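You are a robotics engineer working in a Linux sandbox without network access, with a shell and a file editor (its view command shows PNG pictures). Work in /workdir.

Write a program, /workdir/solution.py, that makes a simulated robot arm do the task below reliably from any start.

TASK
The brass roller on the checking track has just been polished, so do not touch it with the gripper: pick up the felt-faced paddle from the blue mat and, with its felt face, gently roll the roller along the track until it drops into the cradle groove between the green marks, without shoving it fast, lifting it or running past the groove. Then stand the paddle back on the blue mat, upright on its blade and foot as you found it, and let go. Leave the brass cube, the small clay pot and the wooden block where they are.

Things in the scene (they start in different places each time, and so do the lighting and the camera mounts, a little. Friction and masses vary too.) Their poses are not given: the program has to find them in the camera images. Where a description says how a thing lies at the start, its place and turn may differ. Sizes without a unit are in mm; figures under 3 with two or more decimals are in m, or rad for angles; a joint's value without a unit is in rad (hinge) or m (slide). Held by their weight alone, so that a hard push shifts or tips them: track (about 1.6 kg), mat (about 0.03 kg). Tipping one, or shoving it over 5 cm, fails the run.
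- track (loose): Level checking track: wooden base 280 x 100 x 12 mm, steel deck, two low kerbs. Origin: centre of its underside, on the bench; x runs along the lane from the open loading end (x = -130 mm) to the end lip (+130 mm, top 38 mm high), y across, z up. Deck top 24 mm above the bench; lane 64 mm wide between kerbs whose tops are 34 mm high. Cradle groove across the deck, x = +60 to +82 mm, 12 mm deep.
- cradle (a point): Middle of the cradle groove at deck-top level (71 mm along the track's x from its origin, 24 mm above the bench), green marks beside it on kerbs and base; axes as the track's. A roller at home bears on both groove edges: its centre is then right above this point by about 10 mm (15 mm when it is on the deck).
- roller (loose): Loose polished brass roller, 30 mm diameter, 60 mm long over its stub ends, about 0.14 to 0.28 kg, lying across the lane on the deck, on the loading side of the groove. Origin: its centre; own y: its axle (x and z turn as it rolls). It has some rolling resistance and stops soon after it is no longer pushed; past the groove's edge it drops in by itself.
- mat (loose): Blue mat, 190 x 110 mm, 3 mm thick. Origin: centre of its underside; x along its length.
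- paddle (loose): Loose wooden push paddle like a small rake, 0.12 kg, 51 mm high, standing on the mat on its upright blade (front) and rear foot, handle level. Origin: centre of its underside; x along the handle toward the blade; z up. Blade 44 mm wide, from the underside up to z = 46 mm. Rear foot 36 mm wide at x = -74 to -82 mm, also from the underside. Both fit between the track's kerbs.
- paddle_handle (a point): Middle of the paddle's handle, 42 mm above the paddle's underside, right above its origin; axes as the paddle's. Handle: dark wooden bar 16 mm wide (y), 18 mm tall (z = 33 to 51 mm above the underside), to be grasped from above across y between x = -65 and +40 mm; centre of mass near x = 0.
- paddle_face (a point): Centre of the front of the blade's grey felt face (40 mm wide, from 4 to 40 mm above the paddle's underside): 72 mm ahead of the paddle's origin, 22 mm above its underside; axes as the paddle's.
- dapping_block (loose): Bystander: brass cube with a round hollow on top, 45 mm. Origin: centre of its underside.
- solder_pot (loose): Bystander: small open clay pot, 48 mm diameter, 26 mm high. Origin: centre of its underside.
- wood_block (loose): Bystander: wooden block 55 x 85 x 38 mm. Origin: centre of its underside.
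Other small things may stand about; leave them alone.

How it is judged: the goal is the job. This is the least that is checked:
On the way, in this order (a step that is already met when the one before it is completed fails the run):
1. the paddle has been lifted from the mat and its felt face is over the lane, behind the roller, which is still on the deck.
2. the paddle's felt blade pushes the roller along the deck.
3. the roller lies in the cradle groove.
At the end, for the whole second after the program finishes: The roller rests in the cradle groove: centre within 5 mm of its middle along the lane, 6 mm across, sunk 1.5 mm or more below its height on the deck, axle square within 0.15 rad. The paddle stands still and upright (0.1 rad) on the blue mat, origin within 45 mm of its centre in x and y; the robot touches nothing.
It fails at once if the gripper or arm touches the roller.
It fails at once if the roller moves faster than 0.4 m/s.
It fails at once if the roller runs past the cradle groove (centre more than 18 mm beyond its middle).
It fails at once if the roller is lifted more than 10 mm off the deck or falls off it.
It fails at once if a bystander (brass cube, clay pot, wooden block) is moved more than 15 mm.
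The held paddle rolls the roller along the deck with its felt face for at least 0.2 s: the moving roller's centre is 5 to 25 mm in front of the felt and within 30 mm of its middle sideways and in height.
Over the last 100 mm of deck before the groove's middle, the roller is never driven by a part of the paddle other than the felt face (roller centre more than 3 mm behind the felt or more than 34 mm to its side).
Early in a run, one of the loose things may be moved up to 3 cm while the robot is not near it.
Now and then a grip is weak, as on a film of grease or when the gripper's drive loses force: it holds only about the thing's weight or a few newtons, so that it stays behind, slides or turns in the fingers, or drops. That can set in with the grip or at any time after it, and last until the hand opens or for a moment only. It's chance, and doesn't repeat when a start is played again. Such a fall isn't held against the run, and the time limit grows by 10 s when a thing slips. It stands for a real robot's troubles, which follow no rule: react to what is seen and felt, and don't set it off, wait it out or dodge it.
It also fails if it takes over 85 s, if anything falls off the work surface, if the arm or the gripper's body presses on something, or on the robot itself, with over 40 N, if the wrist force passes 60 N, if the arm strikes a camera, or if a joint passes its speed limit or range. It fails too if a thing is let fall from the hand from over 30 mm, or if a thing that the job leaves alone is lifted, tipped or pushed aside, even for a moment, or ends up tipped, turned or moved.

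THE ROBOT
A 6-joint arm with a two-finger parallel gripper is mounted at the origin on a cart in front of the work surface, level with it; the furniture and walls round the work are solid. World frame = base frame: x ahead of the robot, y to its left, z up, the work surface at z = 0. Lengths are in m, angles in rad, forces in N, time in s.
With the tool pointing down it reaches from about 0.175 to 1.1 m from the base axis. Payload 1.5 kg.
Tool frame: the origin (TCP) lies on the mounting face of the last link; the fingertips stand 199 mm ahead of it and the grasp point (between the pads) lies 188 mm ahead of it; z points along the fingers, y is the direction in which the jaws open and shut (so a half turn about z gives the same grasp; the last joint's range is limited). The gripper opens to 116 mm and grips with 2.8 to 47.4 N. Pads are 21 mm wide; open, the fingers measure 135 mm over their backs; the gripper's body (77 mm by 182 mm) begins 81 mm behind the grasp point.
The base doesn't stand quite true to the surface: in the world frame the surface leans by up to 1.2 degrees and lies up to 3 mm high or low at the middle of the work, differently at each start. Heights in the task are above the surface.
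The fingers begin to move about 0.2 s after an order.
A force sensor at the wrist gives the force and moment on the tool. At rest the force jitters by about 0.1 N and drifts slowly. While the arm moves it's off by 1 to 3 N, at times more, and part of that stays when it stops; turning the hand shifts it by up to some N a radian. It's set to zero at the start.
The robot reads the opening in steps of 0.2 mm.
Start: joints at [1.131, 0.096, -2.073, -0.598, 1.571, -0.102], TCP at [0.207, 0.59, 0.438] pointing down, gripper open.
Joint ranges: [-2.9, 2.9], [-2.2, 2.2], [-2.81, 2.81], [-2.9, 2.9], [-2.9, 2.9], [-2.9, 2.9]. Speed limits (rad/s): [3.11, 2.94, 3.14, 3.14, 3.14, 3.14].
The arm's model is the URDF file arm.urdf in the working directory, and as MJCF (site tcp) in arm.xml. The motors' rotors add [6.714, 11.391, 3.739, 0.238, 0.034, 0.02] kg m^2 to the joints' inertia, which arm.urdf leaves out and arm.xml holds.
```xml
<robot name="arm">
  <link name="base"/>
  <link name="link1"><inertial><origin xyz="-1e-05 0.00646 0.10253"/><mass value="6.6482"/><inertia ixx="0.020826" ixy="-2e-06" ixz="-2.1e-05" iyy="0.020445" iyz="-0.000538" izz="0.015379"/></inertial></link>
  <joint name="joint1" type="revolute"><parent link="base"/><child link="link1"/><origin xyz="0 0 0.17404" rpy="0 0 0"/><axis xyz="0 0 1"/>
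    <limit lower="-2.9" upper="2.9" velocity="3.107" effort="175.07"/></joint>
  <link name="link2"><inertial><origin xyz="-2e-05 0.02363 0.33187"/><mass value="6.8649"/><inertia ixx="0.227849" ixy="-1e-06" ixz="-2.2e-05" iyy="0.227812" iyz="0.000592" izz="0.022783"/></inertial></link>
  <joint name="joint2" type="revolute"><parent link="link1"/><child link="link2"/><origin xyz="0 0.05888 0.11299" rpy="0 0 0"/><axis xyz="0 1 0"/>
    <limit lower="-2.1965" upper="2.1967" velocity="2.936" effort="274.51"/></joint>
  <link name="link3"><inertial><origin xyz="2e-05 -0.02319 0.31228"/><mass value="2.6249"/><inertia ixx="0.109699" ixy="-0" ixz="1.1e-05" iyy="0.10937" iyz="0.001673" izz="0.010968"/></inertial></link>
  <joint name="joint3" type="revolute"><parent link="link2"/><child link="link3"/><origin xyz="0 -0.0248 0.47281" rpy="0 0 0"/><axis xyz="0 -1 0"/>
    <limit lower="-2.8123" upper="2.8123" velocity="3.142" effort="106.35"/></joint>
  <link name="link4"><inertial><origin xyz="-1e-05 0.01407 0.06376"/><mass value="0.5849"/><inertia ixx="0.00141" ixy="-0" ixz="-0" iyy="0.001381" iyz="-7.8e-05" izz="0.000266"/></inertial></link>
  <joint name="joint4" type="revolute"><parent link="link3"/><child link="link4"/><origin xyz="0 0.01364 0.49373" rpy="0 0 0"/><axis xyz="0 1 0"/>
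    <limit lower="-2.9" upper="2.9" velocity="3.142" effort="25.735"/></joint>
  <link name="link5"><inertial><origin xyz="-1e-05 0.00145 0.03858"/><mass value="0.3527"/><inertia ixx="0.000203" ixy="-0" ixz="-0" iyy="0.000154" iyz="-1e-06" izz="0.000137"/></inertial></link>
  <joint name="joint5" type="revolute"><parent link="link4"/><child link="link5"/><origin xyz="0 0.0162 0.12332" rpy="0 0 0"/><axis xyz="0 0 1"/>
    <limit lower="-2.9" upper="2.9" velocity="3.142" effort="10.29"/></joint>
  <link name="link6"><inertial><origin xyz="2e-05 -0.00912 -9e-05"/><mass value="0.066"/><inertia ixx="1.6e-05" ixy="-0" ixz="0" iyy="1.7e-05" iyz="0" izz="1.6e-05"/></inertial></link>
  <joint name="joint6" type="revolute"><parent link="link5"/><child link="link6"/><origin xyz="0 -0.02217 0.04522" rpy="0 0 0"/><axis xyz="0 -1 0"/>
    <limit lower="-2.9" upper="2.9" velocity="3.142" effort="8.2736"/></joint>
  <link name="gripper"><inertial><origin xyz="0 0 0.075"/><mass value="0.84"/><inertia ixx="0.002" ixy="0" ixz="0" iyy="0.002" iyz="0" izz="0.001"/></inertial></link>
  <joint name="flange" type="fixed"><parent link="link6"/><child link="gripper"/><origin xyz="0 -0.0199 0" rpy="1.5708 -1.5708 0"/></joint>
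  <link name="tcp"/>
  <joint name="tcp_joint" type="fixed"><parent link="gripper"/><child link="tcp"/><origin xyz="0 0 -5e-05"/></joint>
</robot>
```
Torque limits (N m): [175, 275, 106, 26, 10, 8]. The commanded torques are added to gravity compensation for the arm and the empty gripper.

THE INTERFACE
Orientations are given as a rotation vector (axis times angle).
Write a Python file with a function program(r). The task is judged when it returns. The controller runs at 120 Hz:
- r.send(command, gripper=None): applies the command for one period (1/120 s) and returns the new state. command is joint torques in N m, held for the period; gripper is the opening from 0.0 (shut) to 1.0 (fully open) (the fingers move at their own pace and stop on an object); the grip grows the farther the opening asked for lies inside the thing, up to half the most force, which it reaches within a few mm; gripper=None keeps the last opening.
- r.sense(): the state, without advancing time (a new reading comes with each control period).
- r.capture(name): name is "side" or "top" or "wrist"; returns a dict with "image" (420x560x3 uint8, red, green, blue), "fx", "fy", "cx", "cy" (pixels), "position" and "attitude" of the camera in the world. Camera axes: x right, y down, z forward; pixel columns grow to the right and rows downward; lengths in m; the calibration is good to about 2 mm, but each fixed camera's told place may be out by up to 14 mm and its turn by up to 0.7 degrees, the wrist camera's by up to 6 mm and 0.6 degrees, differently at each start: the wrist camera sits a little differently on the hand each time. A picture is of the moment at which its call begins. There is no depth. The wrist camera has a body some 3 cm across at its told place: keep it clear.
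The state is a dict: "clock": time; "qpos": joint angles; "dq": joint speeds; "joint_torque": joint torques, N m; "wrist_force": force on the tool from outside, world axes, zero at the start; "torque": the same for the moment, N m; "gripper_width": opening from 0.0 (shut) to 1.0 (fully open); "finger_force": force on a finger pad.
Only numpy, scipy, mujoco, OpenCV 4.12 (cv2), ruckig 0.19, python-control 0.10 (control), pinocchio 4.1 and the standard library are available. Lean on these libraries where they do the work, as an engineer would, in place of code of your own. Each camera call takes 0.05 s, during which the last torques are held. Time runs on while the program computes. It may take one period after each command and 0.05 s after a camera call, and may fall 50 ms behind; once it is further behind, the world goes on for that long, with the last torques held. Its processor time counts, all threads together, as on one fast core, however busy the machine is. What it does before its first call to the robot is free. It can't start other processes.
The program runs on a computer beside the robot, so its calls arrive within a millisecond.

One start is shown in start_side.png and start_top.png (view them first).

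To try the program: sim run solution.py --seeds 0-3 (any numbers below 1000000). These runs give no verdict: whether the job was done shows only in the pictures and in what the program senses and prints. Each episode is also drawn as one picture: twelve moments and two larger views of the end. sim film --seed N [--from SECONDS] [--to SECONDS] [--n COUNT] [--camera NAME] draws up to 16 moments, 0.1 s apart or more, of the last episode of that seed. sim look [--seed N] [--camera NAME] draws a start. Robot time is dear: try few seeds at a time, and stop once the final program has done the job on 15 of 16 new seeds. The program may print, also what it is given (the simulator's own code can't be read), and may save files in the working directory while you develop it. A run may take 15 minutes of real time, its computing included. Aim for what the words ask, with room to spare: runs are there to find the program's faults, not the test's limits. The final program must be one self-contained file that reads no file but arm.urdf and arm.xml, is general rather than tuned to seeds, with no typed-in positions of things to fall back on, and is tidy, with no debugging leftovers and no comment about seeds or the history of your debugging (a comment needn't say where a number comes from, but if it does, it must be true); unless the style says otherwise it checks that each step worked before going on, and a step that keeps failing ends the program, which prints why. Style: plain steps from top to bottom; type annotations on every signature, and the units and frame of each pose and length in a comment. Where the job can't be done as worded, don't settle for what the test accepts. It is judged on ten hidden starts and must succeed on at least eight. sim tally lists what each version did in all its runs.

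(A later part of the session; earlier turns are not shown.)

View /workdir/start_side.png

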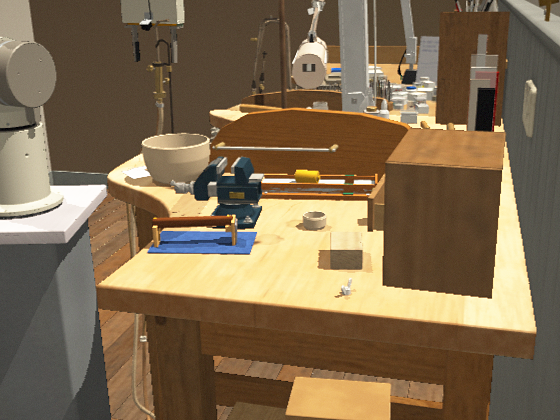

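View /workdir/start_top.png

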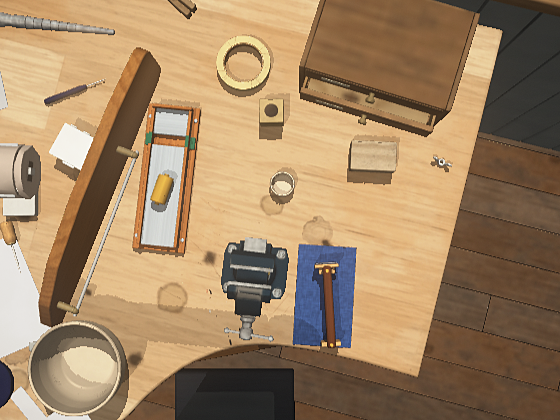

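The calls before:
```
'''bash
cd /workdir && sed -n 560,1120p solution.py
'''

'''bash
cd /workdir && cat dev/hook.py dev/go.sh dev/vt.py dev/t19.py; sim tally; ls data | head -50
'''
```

```text
        """Commanded pose of the tip, world frame."""
        return pose(*self.path.current_position)

    def hand(self, joints: Array | None = None) -> Array:
        """Pose of the hand in the world frame, now or at the given joint angles (rad)."""
        self.data.qpos[:] = self.state["qpos"] if joints is None else joints
        mujoco.mj_kinematics(self.model, self.data)
        tool = np.eye(4)
        tool[:3, :3], tool[:3, 3] = self.data.site_xmat[0].reshape(3, 3), self.data.site_xpos[0]
        return tool @ HAND

    def step(self) -> None:
        """Follow the path's current point for one control period."""
        goal, joints, jacobian = self.where() @ inverse(self.tip), self.joints.copy(), np.zeros((6, 6))
        for _ in range(2):
            hand = self.hand(joints)
            mujoco.mj_comPos(self.model, self.data)
            mujoco.mj_jac(self.model, self.data, jacobian[:3], jacobian[3:], hand[:3, 3].copy(),
                          self.model.site_bodyid[0])
            turn = Rotation.from_matrix(goal[:3, :3] @ hand[:3, :3].T).as_rotvec()
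            joints += np.linalg.solve(jacobian, np.r_[goal[:3, 3] - hand[:3, 3], turn])
        speeds = (joints - self.joints) / PERIOD
        error = self.joints - self.state["qpos"]
        lag = (speeds + self.speeds) / 2 - self.state["dq"]
        self.integral += 8.0 * error * PERIOD
        self.data.qvel[:] = speeds
        self.data.qacc[:] = ((speeds - self.speeds) / PERIOD + 1.6 * BANDWIDTH * lag
                             + BANDWIDTH ** 2 * (error + self.integral))
        mujoco.mj_inverse(self.model, self.data)
        friction = DRY_FRICTION * np.tanh(speeds / 0.003) + WET_FRICTION * speeds
        self.joints, self.speeds = joints, speeds
        self.state = self.r.send(self.data.qfrc_inverse + friction, self.opening / JAWS)
        self.force += 0.3 * (self.state["wrist_force"] - self.force)

    def wait(self, seconds: float) -> None:
        """Hold still."""
        for _ in range(round(seconds / PERIOD)):
            self.step()

    def feel(self, goal: Array, speed: float, limit: float) -> bool:
        """Move the tip to a pose (world frame) at up to speed (m/s).

        Stops short and returns True when the force on the hand changes by limit (N).
        """
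        path, point, before = self.path, ruckig.OutputParameter(6), self.force.copy()
        path.control_interface = ruckig.ControlInterface.Position
        path.target_position = coordinates(goal)
        path.max_velocity = [speed] * 3 + [min(1.5, 0.25 + 6 * speed)] * 3
        path.max_acceleration = [min(1.5, 0.2 + 4 * speed)] * 3 + [4.0] * 3
        path.max_jerk = [12.0] * 3 + [40.0] * 3
        touched, halting, result = False, False, ruckig.Result.Working
        while result == ruckig.Result.Working:
            result = self.planner.update(path, point)
            point.pass_to_input(path)
            self.step()
            touched = touched or np.linalg.norm(self.force - before) > limit
            if not halting and (touched or self.has_lost_paddle()):
                halting, result = True, ruckig.Result.Working
                path.control_interface = ruckig.ControlInterface.Velocity
                path.max_acceleration, path.max_jerk = [2.0] * 3 + [4.0] * 3, [50.0] * 6
        if self.has_lost_paddle():
            self.holding = False
            raise Slip("the paddle has left the fingers")
        return touched

    def move(self, goal: Array, speed: float) -> None:
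        """Move the tip to a pose (world frame) at up to speed (m/s), expecting nothing in the way."""
        if self.feel(goal, speed, min(6.0 + 30.0 * speed, 14.0)):
            raise Failure("the hand or the paddle met something on its way")

    def rise(self, height: float, speed: float) -> None:
        """Move the tip straight up to at least this height (m, world frame)."""
        self.feel(pose(z=max(0.0, height - self.where()[2, 3])) @ self.where(), speed, 25.0)

    def look(self, name: str = "wrist") -> View:
        """Let the arm settle and take a picture."""
        self.wait(0.05)
        shot = self.r.capture(name)
        camera = offset(np.r_[shot["position"], shot["attitude"]])
        return View(shot["image"].astype(np.float32), np.array([shot["fx"], shot["fy"]]),
                    np.array([shot["cx"], shot["cy"]]), camera @ self.mount if name == "wrist" else camera)

    def gap(self) -> float:
        """Opening (m) between the pads."""
        return self.state["gripper_width"] * JAWS

    def has_lost_paddle(self) -> bool:
        """Whether the fingers have shut on nothing where the handle should be."""
        return self.holding and self.gap() < 0.012

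    def set_jaws(self, opening: float) -> None:
        """Open or shut the fingers towards this opening (m) and wait until they stop."""
        self.opening = opening
        self.wait(0.3)
        before = np.inf
        while abs(self.gap() - before) > 0.0005:
            before = self.gap()
            self.wait(0.08)


# ---------------------------------------------------------------- what the steps share

@dataclass
class Job:
    """The robot and all that it has found out."""
    arm: Arm
    top: View                   # the bench before the arm came over it
    track: Array                # pose, world frame
    mat: Array                  # pose, world frame
    roller: Roller
    grip: Array = field(default_factory=lambda: np.eye(4))      # pose of the paddle, hand frame
    seen_grip: Array = field(default_factory=lambda: np.eye(4))     # the same as fitted in the picture
    furniture: Furniture | None = None
    slipped: bool = False       # the paddle must go back on the mat before it is used again
    astray: bool = False        # it was looked for on the mat and does not stand there as it should

    def blade(self) -> Array:
        """Commanded pose of the blade, track frame."""
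        return inverse(self.track) @ self.arm.where()

    def clears(self, blade: Array) -> bool:
        """Whether paddle and gripper clear the furniture with the blade at this pose (track frame)."""
        paddle = blade @ pose(-FACE)
        return self.furniture.clears(np.vstack([apply(paddle, PADDLE_POINTS),
                                                apply(paddle @ inverse(self.grip), BODY_POINTS)]))

    def fit_grip(self, view: View) -> tuple[Array, float]:
        """Pose of the held paddle (hand frame) as this picture shows it, and how well it fits."""
        hand = self.arm.hand()
        paddle, share = fit_pose([view], hand @ self.seen_grip, paddle_front_outline,
                                 [0.005, 0, 0.005, 0, 0.03, 0], (8, 4, 2))
        return inverse(hand) @ paddle, share

    def look(self) -> View:
        """Take a wrist picture and check in it that the paddle is held as it was taken."""
        view = self.arm.look()
        grip, share = self.fit_grip(view)
        shift = np.linalg.norm(apply(grip, (0.06, 0, 0.046)) - apply(self.seen_grip, (0.06, 0, 0.046)))
        if share < 0.45 or shift > 0.002:
            raise Slip(f"the paddle has shifted in the fingers ({shift * 1000:.0f} mm)")
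        if self.arm.state["finger_force"] < 8.0:
            raise Slip("the grip has gone weak")
        return view

    def push(self, blade: Array, speed: float) -> None:
        """Move the blade to a pose (track frame) at up to speed (m/s), then find the roller again."""
        self.arm.move(self.track @ blade, speed)
        self.roller = spot_roller(self.look(), self.track)

    def back_off(self) -> None:
        """Draw the felt back from the roller."""
        self.arm.move(self.track @ shifted(self.blade(), -0.004, heading(self.blade())), 0.05)

    def hop(self, blade: Array) -> None:
        """Take the blade up, over the roller and the furniture, and down to a pose (track frame)."""
        start, end = coordinates(self.blade()), coordinates(blade)
        for height in np.arange(DECK + 0.042, 0.25, 0.02):                  # m, track frame
            start[2], end[2] = max(start[2], height), height
            if all(self.clears(pose(z=-0.005) @ pose(*point)) for point in np.linspace(start, end, 12)):
                break
        self.arm.move(self.track @ pose(*start), 0.2)
        self.arm.move(self.track @ pose(*end), 0.25)
        self.look()
        self.arm.move(self.track @ blade, 0.08)


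# Points (m) on the underside of the paddle (paddle frame) and of the gripper's body (hand frame).
PADDLE_POINTS = np.array([(x, y, 0.0) for x in (-0.082, -0.074) for y in (-0.018, -0.006, 0.006, 0.018)]
                         + [(0.067, y, 0.0) for y in (-BLADE_HALF, BLADE_HALF)]
                         + [(x, y, 0.033) for x in np.linspace(-0.082, 0.06, 15) for y in (-0.008, 0.008)]
                         + [(x, y, 0.034) for x in (-0.011, 0.011) for y in (-0.018, 0.018)])
BODY_POINTS = np.array([(x, y, 0.081) for x in (-0.038, 0.0, 0.038) for y in np.linspace(-0.091, 0.091, 9)])


# ---------------------------------------------------------------- where to hold the blade

OVER_KERB = 0.012       # m above the deck: the blade's underside when it must pass over a kerb
IN_LANE = 0.005         # m above the deck: the blade's lowest corner when it runs between the kerbs


def against(roller: Roller, yaw: float, pitch: float, roll: float, lift: float, aside: float) -> Array:
    """Pose of the blade (track frame) with the flat of the felt just touching the roller.

    The angles (rad) are the blade's, lift (m) is its height above the deck, and aside (m) is
    how far its middle is to the left of the roller's centre.
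    """
    frame = roller.frame()
    blade = pose(roller.x, roller.y, DECK + lift, yaw) @ pose(y=aside, pitch=pitch, roll=roll)
    normal = blade[:3, 0]
    along = abs(normal @ frame[:3, 0])
    across = np.sqrt(max(0.0, 1.0 - along ** 2))
    reach = max(BARREL * along + RADIUS * across, STUB * along + STUB_RADIUS * across)      # m
    back = (reach - normal @ (frame[:3, 3] - blade[:3, 3])) / np.cos(pitch)                 # m
    return shifted(blade, -back, yaw)


def beside_stub(roller: Roller, side: int, yaw: float) -> Array:
    """Pose of the level blade (track frame) with the edge of the felt on the roller's rear end.

    A push there turns the roller to the left if side is 1, to the right if it is -1.
    """
    x, y, _ = apply(roller.frame(), (-BARREL, -side * 0.008, 0.0))          # m, track frame
    return pose(x, y, DECK + OVER_KERB, yaw) @ pose(y=-side * FELT_HALF)


def yaw_room(job: Job, side: int) -> tuple[float, float]:
    """Least and most yaw (rad, towards side) that the furniture leaves the paddle for the turn."""
    free = []
    for yaw in np.arange(-10, 46, 2) * DEGREE:
        turned = max(0.0, yaw - side * job.roller.yaw)                      # rad
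        roller = Roller(job.roller.x + 0.025 * turned, side * min(-0.013 + 0.016 * turned, 0.0), side * yaw)
        blade = beside_stub(roller, side, side * yaw)
        if job.clears(blade) and job.clears(shifted(blade, -0.008, side * yaw)):
            free.append(yaw)
        elif free:
            break
    return (free[0], free[-1]) if free else (np.inf, -np.inf)


def rolling_stroke(job: Job, length: float) -> tuple[Array, Array]:
    """Start and end pose of the blade (track frame) for a flat push of this length (m).

    A skewed roller is met at 70 degrees to its axle, which wedges its rear rim against the kerb
    and turns it square.  The paddle dips its nose to lift its foot over the kerbs and the bowl,
    and leans to keep the gripper off the backboard.
    """
    roller, side = job.roller, np.sign(job.roller.yaw)
    wedge = max(0.0, roller.skew - 20 * DEGREE)                             # rad
    for yaw in -side * np.r_[np.arange(wedge, 0.0, -4 * DEGREE), 0.0]:
        for pitch in np.array((0, 20, 33) if yaw == 0 and roller.skew < 10 * DEGREE else (20, 33)) * DEGREE:
            for roll in np.array((0, 7, 13)) * DEGREE:
                lift = IN_LANE + BLADE_HALF * np.sin(roll)                  # m
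                middle = against(roller, yaw, pitch, roll, lift, 0.0)
                start = against(roller, yaw, pitch, roll, lift, -middle[1, 3] / np.cos(yaw))
                end = shifted(start, length, yaw)
                if job.clears(shifted(start, -0.006, yaw)) and job.clears(end):
                    return start, end
    raise Failure("there is no room for the paddle behind the roller")


# ---------------------------------------------------------------- the steps

# Poses of the hand (mat frame) from which the mat is seen; the last looks straight down on it.
MAT_VIEWPOINTS = (pose(y=0.07, pitch=-0.2, roll=0.1) @ pose(yaw=0.7) @ pose(-0.02, -0.02, 0.23),
                  pose(y=-0.07, pitch=0.25, roll=-0.05) @ pose(yaw=-0.7) @ pose(-0.02, -0.02, 0.22),
                  pose(-0.02, -0.02, 0.17))


def survey(arm: Arm) -> Job:
    """Find the track and the mat, and calibrate the wrist camera on them."""
    top = arm.look("top")
    track, mat = spot_track(top), spot_mat(top)
    arm.rise(0.42, 0.5)                     # above the tools that stand round the bench
    x, y, _ = apply(track, (-0.10, -0.02, 0.0))
    arm.move(pose(x, y, 0.42, heading(track) + 0.3), 0.6)
    for tries_left in (2, 1, 0):
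        arm.move(track @ pose(-0.01, -0.02, 0.22), 0.5)
        track_view, mat_views = arm.look(), []
        for hand in MAT_VIEWPOINTS:
            arm.move(mat @ hand, 0.5)
            mat_views.append(arm.look())
        try:
            arm.mount, track, mat = calibrate(track_view, mat_views)
            return Job(arm, top, track, mat, spot_roller(
                replace(track_view, camera=track_view.camera @ arm.mount), track))
        except Failure as why:
            if not tries_left:
                raise
            print(f"Surveying again: {why}.")
            arm.mount = np.eye(4)
            arm.rise(0.22, 0.4)


def find_mat(job: Job, view: View) -> None:
    """Update the mat's place on the bench from a wrist picture."""
    leeway = [0.01, 0.01, 0, 0, 0, 0.03]
    mat, share = fit_pose([view], job.mat, mat_outline, leeway, (10, 4, 2))
    if share < 0.6:
        x, y, _, yaw, _, _ = coordinates(inverse(job.mat) @ spot_mat(view))
        mat, share = fit_pose([view], job.mat @ pose(x, y, 0, yaw), mat_outline, leeway, (10, 4, 2))
    if share < 0.4:
        raise Failure("the mat does not fit its picture")
    job.mat = mat


def paddle_on_mat(job: Job) -> Array:
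    """Look down on the mat with the empty hand; pose of the paddle on it, world frame."""
    arm = job.arm
    arm.steer(np.eye(4))
    arm.rise(0.16, 0.3)
    arm.move(job.mat @ MAT_VIEWPOINTS[-1], 0.4)
    view = arm.look()
    find_mat(job, view)
    return spot_paddle(view, job.mat @ pose(z=MAT_TOP))


def close_on_handle(arm: Arm) -> None:
    """Shut the fingers and check that they hold something as wide as the handle."""
    arm.set_jaws(0.005)
    arm.holding = abs(arm.gap() - 0.016) < 0.003
    if not arm.holding:
        arm.set_jaws(OPEN)
        raise Failure("the fingers did not close on the handle")


def grasp(job: Job, paddle: Array) -> None:
    """Take the paddle, which has this pose (world frame), by the middle of its handle."""
    arm, leeway = job.arm, [0.003, 0.003, 0, 0, 0, 0.02]
    arm.opening = OPEN
    arm.move(paddle @ pose(z=0.090), 0.3)
    paddle, share = fit_pose([arm.look()], paddle, paddle_outline, leeway, (6, 3, 2))
    if share < 0.45:
        raise Failure("the paddle is not where it was seen")
    arm.move(paddle @ pose(z=GRASP), 0.12)
    close_on_handle(arm)
    view = arm.look()
    job.grip = job.seen_grip = inverse(arm.hand()) @ fit_pose([view], paddle, paddle_front_outline, leeway, (5, 2))[0]
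    job.seen_grip = job.fit_grip(view)[0]
    arm.steer(job.grip @ pose(FACE))


def pick_up_paddle(job: Job) -> None:
    """Take the paddle from the mat and check that it comes up firmly held."""
    if not job.arm.holding:
        grasp(job, paddle_on_mat(job))
    for height in (0.015, CARRY):                                           # m above the mat
        job.look()
        job.arm.rise(job.mat[2, 3] + height, 0.25)
    job.look()


def go_to_track(job: Job) -> None:
    """Carry the paddle over the lane; find the track, the roller and the furniture round them."""
    arm, top = job.arm, None
    if job.furniture is None:
        top = arm.look("top")
    arm.rise(job.track[2, 3] + CARRY, 0.25)
    arm.move(job.track @ pose(job.roller.x - 0.045, -0.01, CARRY), 0.35)
    view = job.look()
    leeway = [0.01, 0.01, 0, 0, 0, 0.03]
    track, share = fit_pose([view], job.track, track_outline, leeway, (10, 4, 2))
    if share < 0.5 or np.linalg.norm(track[:3, 3] - job.track[:3, 3]) > 0.004:      # it has been moved
        arm.move(job.track @ pose(0.0, -0.01, CARRY + 0.03), 0.3)
        view = job.look()
        x, y, _, yaw, _, _ = coordinates(inverse(job.track) @ spot_track(view))
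        track, share = fit_pose([view], job.track @ pose(x, y, 0, yaw), track_outline, leeway, (6, 3, 2))
        if share < 0.4:
            raise Failure("the track does not fit its picture")
    job.track = track
    job.roller = spot_roller(view, track)
    if top is not None:
        camera = track @ inverse(spot_track(top)) @ job.top.camera
        job.furniture = Furniture(replace(job.top, camera=camera), track)


def start_turn(job: Job) -> None:
    """Turn a roller that lies along the lane far enough for a flat push to square it."""
    rooms = {side: yaw_room(job, side) for side in (1, -1)}
    usable = [side for side in rooms if rooms[side][0] < side * job.roller.yaw + 20 * DEGREE]
    if not usable:
        raise Failure("there is no room to turn the roller")
    side = max(usable, key=lambda side: min(rooms[side][1], 28 * DEGREE) + side * 4 * DEGREE)
    least, most = rooms[side]

    # Its front end will swing towards one kerb, so first draw it by its stub towards the other.
    yaw = side * np.clip(side * job.roller.yaw - 6 * DEGREE, least, most)
    job.hop(shifted(against(job.roller, yaw, 0, 0, OVER_KERB, -side * 0.013), -0.005, yaw))
    job.roller = spot_roller(job.look(), job.track)
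    for _ in range(3):
        roller = job.roller
        spare = side * roller.y + LANE - RADIUS - BARREL * abs(np.sin(roller.yaw)) - 0.001      # m
        if spare < 0.003:
            break
        blade = against(roller, yaw, 0, 0, OVER_KERB, -side * 0.013)
        job.arm.move(job.track @ blade, 0.03)
        sideways = roller.yaw - side * np.pi / 2                            # rad, track frame
        job.push(shifted(shifted(blade, 0.001, roller.yaw), min(spare, 0.008), sideways), 0.025)

    # Then push on its rear end beside the stub, the paddle following it round.
    job.push(shifted(job.blade(), -0.005, yaw), 0.05)
    for stroke in range(16):
        turned = side * job.roller.yaw                                      # rad
        yaw = side * np.clip(turned + 5 * DEGREE, least, most)
        lag = (25 if job.roller.x < -0.036 else 9) * DEGREE     # keeps the roller before the felt
        left = min(most + lag, 52 * DEGREE) - turned                        # rad
        if left < 1.5 * DEGREE or side * job.roller.y > 0.002 and turned > 30 * DEGREE:
            return
        blade = beside_stub(job.roller, side, yaw)
        if stroke == 0:
            job.arm.move(job.track @ shifted(blade, -0.008, job.roller.yaw), 0.06)
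            job.arm.move(job.track @ shifted(blade, -0.001, job.roller.yaw), 0.04)
        job.push(shifted(blade, min(0.003, 0.03 * left), job.roller.yaw - side * 25 * DEGREE), 0.025)


def roll_home(job: Job) -> None:
    """Push the roller in short strokes, squaring it on the way, until it drops into the groove."""
    start = rolling_stroke(job, 0.005)[0]
    job.back_off()
    job.hop(shifted(start, -0.006, heading(start)))
    job.roller = spot_roller(job.look(), job.track)
    first_skew = job.roller.skew
    for _ in range(30):
        roller = job.roller
        if roller.x > GROOVE - 0.004 and (roller.skew < 10 * DEGREE or roller.x > GROOVE + 0.006):
            return
        if roller.skew > first_skew + 10 * DEGREE:
            raise Failure("the roller swung back along the lane")
        longest = 0.030 if roller.skew < 12 * DEGREE else 0.010 if roller.skew < 22 * DEGREE else 0.005     # m
        start, end = rolling_stroke(job, np.clip(GROOVE - GROOVE_HALF + 0.002 - roller.x, 0.003, longest))
        if np.abs(coordinates(start) - coordinates(job.blade()))[3:].max() > 0.02:
            job.arm.move(job.track @ shifted(start, -0.0015, heading(start)), 0.06)
        job.push(end, 0.025)
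    raise Failure("the roller does not move on")


def inspect_roller(job: Job) -> Roller:
    """Back off and look at the roller in the groove from straight above."""
    job.back_off()
    job.arm.rise(job.track[2, 3] + 0.085, 0.2)
    job.push(pose(GROOVE - 0.026, -0.021, 0.095), 0.25)
    return job.roller


def seat_roller(job: Job) -> None:
    """Check the roller, and nudge it along the groove if a stub has come to rest on a kerb."""
    roller = inspect_roller(job)
    for _ in range(2):
        if abs(roller.y) < (0.0025 if roller.skew < 3 * DEGREE else 0.0015):
            break
        side = -np.sign(roller.y)
        seated = Roller(GROOVE, -side * 0.0015, np.pi / 2)
        ends = [against(seated, side * yaw * DEGREE, 20 * DEGREE, 0, OVER_KERB + 0.001, 0.0)
                for yaw in (90, 100, 80)]
        ends = [end for end in ends if job.clears(end) and job.clears(shifted(end, -0.012, heading(end)))]
        if not ends:
            print("There is no room beside the track to centre the roller in the groove.")
            break
        job.hop(shifted(ends[0], -0.012, heading(ends[0])))
        job.arm.move(job.track @ ends[0], 0.015)
        roller = inspect_roller(job)
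    if abs(roller.x - GROOVE) > 0.0045 or abs(roller.y) > 0.0058 or roller.skew > 0.14:
        raise Failure("the roller does not lie square in the groove")


def bring_roller_home(job: Job) -> None:
    """Everything that is done with the paddle over the track."""
    if not job.arm.holding:
        pick_up_paddle(job)
    go_to_track(job)
    if job.roller.skew > 60 * DEGREE:
        start_turn(job)
    if job.roller.x < GROOVE - 0.004 or job.roller.skew > 10 * DEGREE:
        roll_home(job)
    seat_roller(job)


def fetch_paddle(job: Job) -> None:
    """Find the paddle where it has dropped, below the hand, and take it up again."""
    arm = job.arm
    bench = job.track @ pose(*(inverse(job.track) @ arm.hand())[:2, 3])     # pose, world frame
    arm.steer(np.eye(4))
    arm.rise(0.23, 0.2)
    arm.opening = OPEN
    arm.move(bench @ pose(-0.045, -0.02, 0.23), 0.3)
    views = [arm.look()]
    paddle = spot_paddle(views[0], bench @ pose(z=0.012), 0.1)
    arm.move(pose(*paddle[:2, 3], 0.22, heading(paddle)) @ pose(-0.045, -0.09), 0.3)
    views.append(arm.look())
    paddle, share = fit_pose(views, paddle, paddle_outline, [0.005, 0.005, 0.02, 0, 0.15, 0.03], (14, 8, 4, 2))
    if share < 0.5:
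        raise Failure("the dropped paddle is not upright")
    hands = [paddle @ pose(z=GRASP, roll=roll * DEGREE) for roll in (0, 7, 13)]     # world frame
    hand = next((hand for hand in hands if job.furniture is None
                 or job.furniture.clears(apply(inverse(job.track) @ hand, BODY_POINTS))), None)
    if hand is None:
        raise Failure("the dropped paddle is out of the gripper's reach")
    arm.move(pose(z=0.22 - hand[2, 3]) @ hand, 0.3)
    arm.move(pose(z=0.03) @ hand, 0.2)
    arm.move(hand, 0.05)
    close_on_handle(arm)
    job.grip = pose(z=-GRASP)
    arm.steer(job.grip @ pose(FACE))


def set_down(job: Job, rest: Array) -> None:
    """Lower the paddle until the mat bears it, the blade near this pose (world frame), and let go."""
    arm = job.arm
    if job.slipped:     # it may hang low or askew: press it flat, so that it turns back in the fingers
        stages = ((0.060, 0.15, 8.0), (0.020, 0.04, 9.0), (-0.002, 0.010, 9.0))     # m, m/s, N
    else:
        stages = ((0.003, 0.15, 6.0), (-0.003, 0.005, 2.0))
    for height, speed, limit in stages:
        if arm.where()[2, 3] > rest[2, 3] + height and arm.feel(pose(z=height) @ rest, speed, limit):
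            break
    arm.holding = False
    arm.set_jaws(OPEN)


def over_mat(job: Job) -> bool:
    """Whether the fingers are over the middle of the mat."""
    return bool(np.abs((inverse(job.mat) @ job.arm.hand())[:2, 3]).max() < 0.035)


def put_paddle_back(job: Job) -> None:
    """Stand the paddle on the mat, wherever it is, and check that it stands."""
    arm = job.arm
    if not arm.holding and (job.astray or not over_mat(job)):
        fetch_paddle(job)
    if arm.holding:
        if over_mat(job) and not job.astray:
            x, y, _, yaw, _, _ = coordinates(inverse(job.mat) @ arm.where())
        else:
            x, y, yaw = FACE, 0.0, 0.0                                      # m, m, rad: mat frame
            height = CARRY + (0.035 if job.slipped else 0.0)                # m above the bench
            arm.rise(job.track[2, 3] + height, 0.25)
            arm.move(job.mat @ pose(x, y, height), 0.35)
            if not job.slipped:
                job.look()
        set_down(job, job.mat @ pose(x, y, MAT_TOP, yaw))
    job.astray = True
    if np.abs((inverse(job.mat) @ paddle_on_mat(job))[:2, 3]).max() > 0.035:
        raise Failure("the paddle stands off the middle of the mat")
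    job.slipped = job.astray = False


def persist(job: Job, step: Callable[[Job], None]) -> None:
    """Do a step, trying again if it fails; a paddle that slipped is first stood on the mat."""
    for tries_left in (3, 2, 1, 0):
        try:
            if job.slipped and step is not put_paddle_back:
                put_paddle_back(job)
            step(job)
            return
        except Failure as why:
            if not tries_left:
                raise
            print(f"Trying again at {job.arm.state['clock']:.0f} s: {why}.")
            job.slipped = job.slipped or isinstance(why, Slip)


def program(r: Any) -> None:
    """Do the job; a step that keeps failing ends it."""
    try:
        job = survey(Arm(r))
        persist(job, pick_up_paddle)
        persist(job, bring_roller_home)
        persist(job, put_paddle_back)
        print("Done: the roller is in the cradle and the paddle stands on the mat.")
    except Failure as why:
        print(f"Gave up: {why}.")
```

```text

import pickle,time,sys
np.set_printoptions(precision=3,suppress=True,linewidth=160)
def six(T): return np.r_[T[:3,3]*1e3,np.degrees(Rotation.from_matrix(T[:3,:3]).as_euler('ZYX'))].round(1)
LOG=[];SHOTS=[];NOTE={};TXT=[]
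_step=Arm.step;_look=Arm.look;_push=Job.push;_program=program;_fg=Job.fit_grip
def step(s):
    _step(s); st=s.state
    LOG.append(np.r_[st['clock'],s.joints-st['qpos'],s.speeds,st['wrist_force'],st['torque'],st['gripper_width'],st['finger_force'],s.path.current_position])
def look(s,name='wrist'):
    NOTE['arm']=s; v=_look(s,name); SHOTS.append(dict(t=s.state['clock'],name=name,image=v.image.astype(np.uint8),focal=v.focal,centre=v.centre,camera=v.camera,hand=s.hand())); return v
def push(s,b,v):
    n=len(LOG); _push(s,b,v); R=s.roller; c=(inverse(s.blade())@R.frame())[:3,3]*1e3
    TXT.append('%.1f %s R %.1f %.1f %.1f rel %s F %s'%(s.arm.state['clock'],six(s.blade()),R.x*1e3,R.y*1e3,R.yaw/DEGREE,c.round(1),(np.mean([l[13:16] for l in LOG[-20:]],0)@s.track[:3,:3]).round(1)))
    NOTE.setdefault('lat',[]).append((R.x*1e3,c[0],c[1]))
def fg(s,v):
    g,sh=_fg(s,v); NOTE.update(track=s.track,mat=s.mat,grip=s.grip); SHOTS[-1].update(track=s.track,grip=s.grip,seen=s.seen_grip)
    NOTE.setdefault('g',[]).append(np.r_[s.arm.state['clock'],(apply(g,(.06,0,.046))-apply(s.seen_grip,(.06,0,.046)))[[0,2]]*1e3,six(inverse(s.seen_grip)@g)[4],sh]); return g,sh
Arm.step=step;Arm.look=look;Job.push=push;Job.fit_grip=fg
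def wrap(n):
    f=globals()[n]
    def g(*a,**k):
        t=LOG[-1][0] if LOG else 0; TXT.append('%.1f >> %s'%(t,n)); NOTE.setdefault('steps',[]).append('%s@%.0f'%(n,t)); return f(*a,**k)
    globals()[n]=g
for n in 'survey pick_up_paddle go_to_track start_turn roll_home seat_roller put_paddle_back set_down fetch_paddle'.split():
    if n in globals(): wrap(n)
def program(r):
    try: _program(r)
    finally:
        tag='r%d'%(abs(SHOTS[0]['camera'][:3,3]).sum()*1e7%100000); a=NOTE.pop('arm'); G=np.array(NOTE.get('g',[[0]*5]))
        print(tag,' '.join(NOTE['steps'])); print('mount',six(a.mount),'grip dev',abs(G[1:,1:4]).max(0) if len(G)>1 else 0,'share',G[:,4].min().round(2),'lat',max([abs(l[2]) for l in NOTE.get('lat',[]) if l[0]>-32 and l[1]<33]+[0]).__round__(1))
        open(f'data/{tag}.txt','w').write('\n'.join(TXT)+'\n'); pickle.dump((np.array(LOG),SHOTS,NOTE),open(f'data/{tag}.pkl','wb'))
cd /workdir; cat solution.py dev/hook.py > dev/dbg.py; sim run dev/dbg.py --seeds $1
import sys; sys.path.insert(0,'.')
import pickle,time
from solution import *
np.set_printoptions(precision=4,suppress=True,linewidth=160)
def mkview(c):
    T=offset(np.r_[c['position'],c['attitude']]); return View(c['image'].astype(np.float32),np.array([c['fx'],c['fy']]),np.array([c['cx'],c['cy']]),T)
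def draw(v,items,f=2):
    im=cv2.resize(v.image.astype(np.uint8)[...,::-1],None,fx=f,fy=f,interpolation=cv2.INTER_CUBIC)
    for T,o in items:
        for a,b,_ in o(v,T):
            p=((v.project(np.array([a,b]),T)+.5)*f-.5); cv2.line(im,tuple((p[0]*16).astype(int)),tuple((p[1]*16).astype(int)),(0,255,0),1,cv2.LINE_AA,4)
    return im
def six(T): return np.r_[T[:3,3]*1e3,np.degrees(Rotation.from_matrix(T[:3,:3]).as_euler('ZYX'))].round(2)
def load(tag):
    L,S,N=pickle.load(open(f'data/{tag}.pkl','rb'))
    for s in S: s['v']=View(s['image'].astype(np.float32),s['focal'],s['centre'],s['camera'])
    return L,S,N
def sheet(ims,n,path='m.png'):
    ims=list(ims); ims+=[ims[0]*0]*(-len(ims)%n); cv2.imwrite(path,np.vstack([np.hstack(ims[k:k+n]) for k in range(0,len(ims),n)]))
from vt import *
top=pickle.load(open('data/e1.pkl','rb'))[0]; ims=[]
for s in range(80):
    c=dict(top); c['image']=cv2.imread(f'looks/{s}.png')[...,::-1]; v=mkview(c)
    try:
        T=spot_track(v);M=spot_mat(v);R=spot_roller(v,T); t=time.time(); F=Furniture(v,T); t=time.time()-t
    except Failure as e: print(s,e); continue
    job=Job(None,v,T,M,grip=pose(z=-.045),furniture=F,roller=R); H=F.heights
    o=[int((abs(H-h)<1e-4).sum()) for h in (BOARD_HEIGHT,VISE_HEIGHT,BOWL_HEIGHT)]
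    if R.skew>1: print(s,o,'x %.0f th %.0f'%(R.x*1e3,R.yaw/DEGREE),np.degrees([*yaw_room(job,1),*yaw_room(job,-1)]).round(),'%.2f'%t)
    else:
        q=[]
        for x in (R.x,.03):
            job.roller=R._replace(x=x)
            try: q.append(six(rolling_stroke(job,.03)[0])[4:])
            except Failure as e: q.append(e)
        print(s,o,*q)
    g=np.arange(-250,250)*.002; X,Y=np.meshgrid(g,g); im=v.plan(T,X,Y,.05)*.6; im[...,0]+=H*500; im[...,2]+=(H>0)*60
    ims.append(im.clip(0,255).astype(np.uint8)[100:420,50:380,::-1].transpose(1,0,2)[::-1,::-1])
sheet([cv2.resize(i,None,fx=.6,fy=.6) for i in ims],10)
for tag,ks in (('e2',(1,2,5)),('e3',(1,2,5))):
    L,S,N=load(tag); V=[s['v'] for s in S]; t=time.time(); m,T,M=calibrate(V[1],V[2:5]); t=time.time()-t; V[4].camera=V[4].camera@m
    t2=time.time();P=spot_paddle(V[4],M@pose(z=.003));print(six(m),six(T),six(M),t,six(inverse(M)@P),time.time()-t2)
version 1, dev/e0.py: 1 runs, on seeds 3; peak wrist force 0 N, highest fall 0 mm, largest shift of a thing to be left alone 0 mm
version 2, dev/e1.py: 1 runs, on seeds 3; peak wrist force 69 N, highest fall 0 mm, largest shift of a thing to be left alone 0 mm
version 3, dev/e1.py: 1 runs, on seeds 3; peak wrist force 1 N, highest fall 0 mm, largest shift of a thing to be left alone 0 mm
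version 4, dev/e2.py: 1 runs, on seeds 3; peak wrist force 3 N, highest fall 0 mm, largest shift of a thing to be left alone 0 mm
version 5, dev/e2.py: 1 runs, on seeds 3; peak wrist force 3 N, highest fall 0 mm, largest shift of a thing to be left alone 0 mm
version 6, dev/e3.py: 1 runs, on seeds 16; peak wrist force 3 N, highest fall 0 mm, largest shift of a thing to be left alone 0 mm
version 7, dev/e3.py: 1 runs, on seeds 16; peak wrist force 5 N, highest fall 0 mm, largest shift of a thing to be left alone 0 mm
version 8, dev/dbg.py: 3 runs, on seeds 0,11,30; peak wrist force 14 N, highest fall 1 mm, largest shift of a thing to be left alone 0 mm
version 9, dev/dbg.py: 6 runs, on seeds 4,9,43,52,65,79; peak wrist force 35 N, highest fall 9 mm, largest shift of a thing to be left alone 0 mm
The program as it stands hasn't run.
e0_side.pkl
e0_top.pkl
e0_wrist.pkl
e1.pkl
e2.pkl
e3.pkl
e3a.pkl
r12883.pkl
r12883.txt
r31639.pkl
r31639.txt
r37699.pkl
r37699.txt
r39650.pkl
r39650.txt
r40226.pkl
r40226.txt
r54879.pkl
r54879.txt
r7575.pkl
r7575.txt
r84455.pkl
r84455.txt
r98534.pkl
r98534.txt
rows.pkl
```

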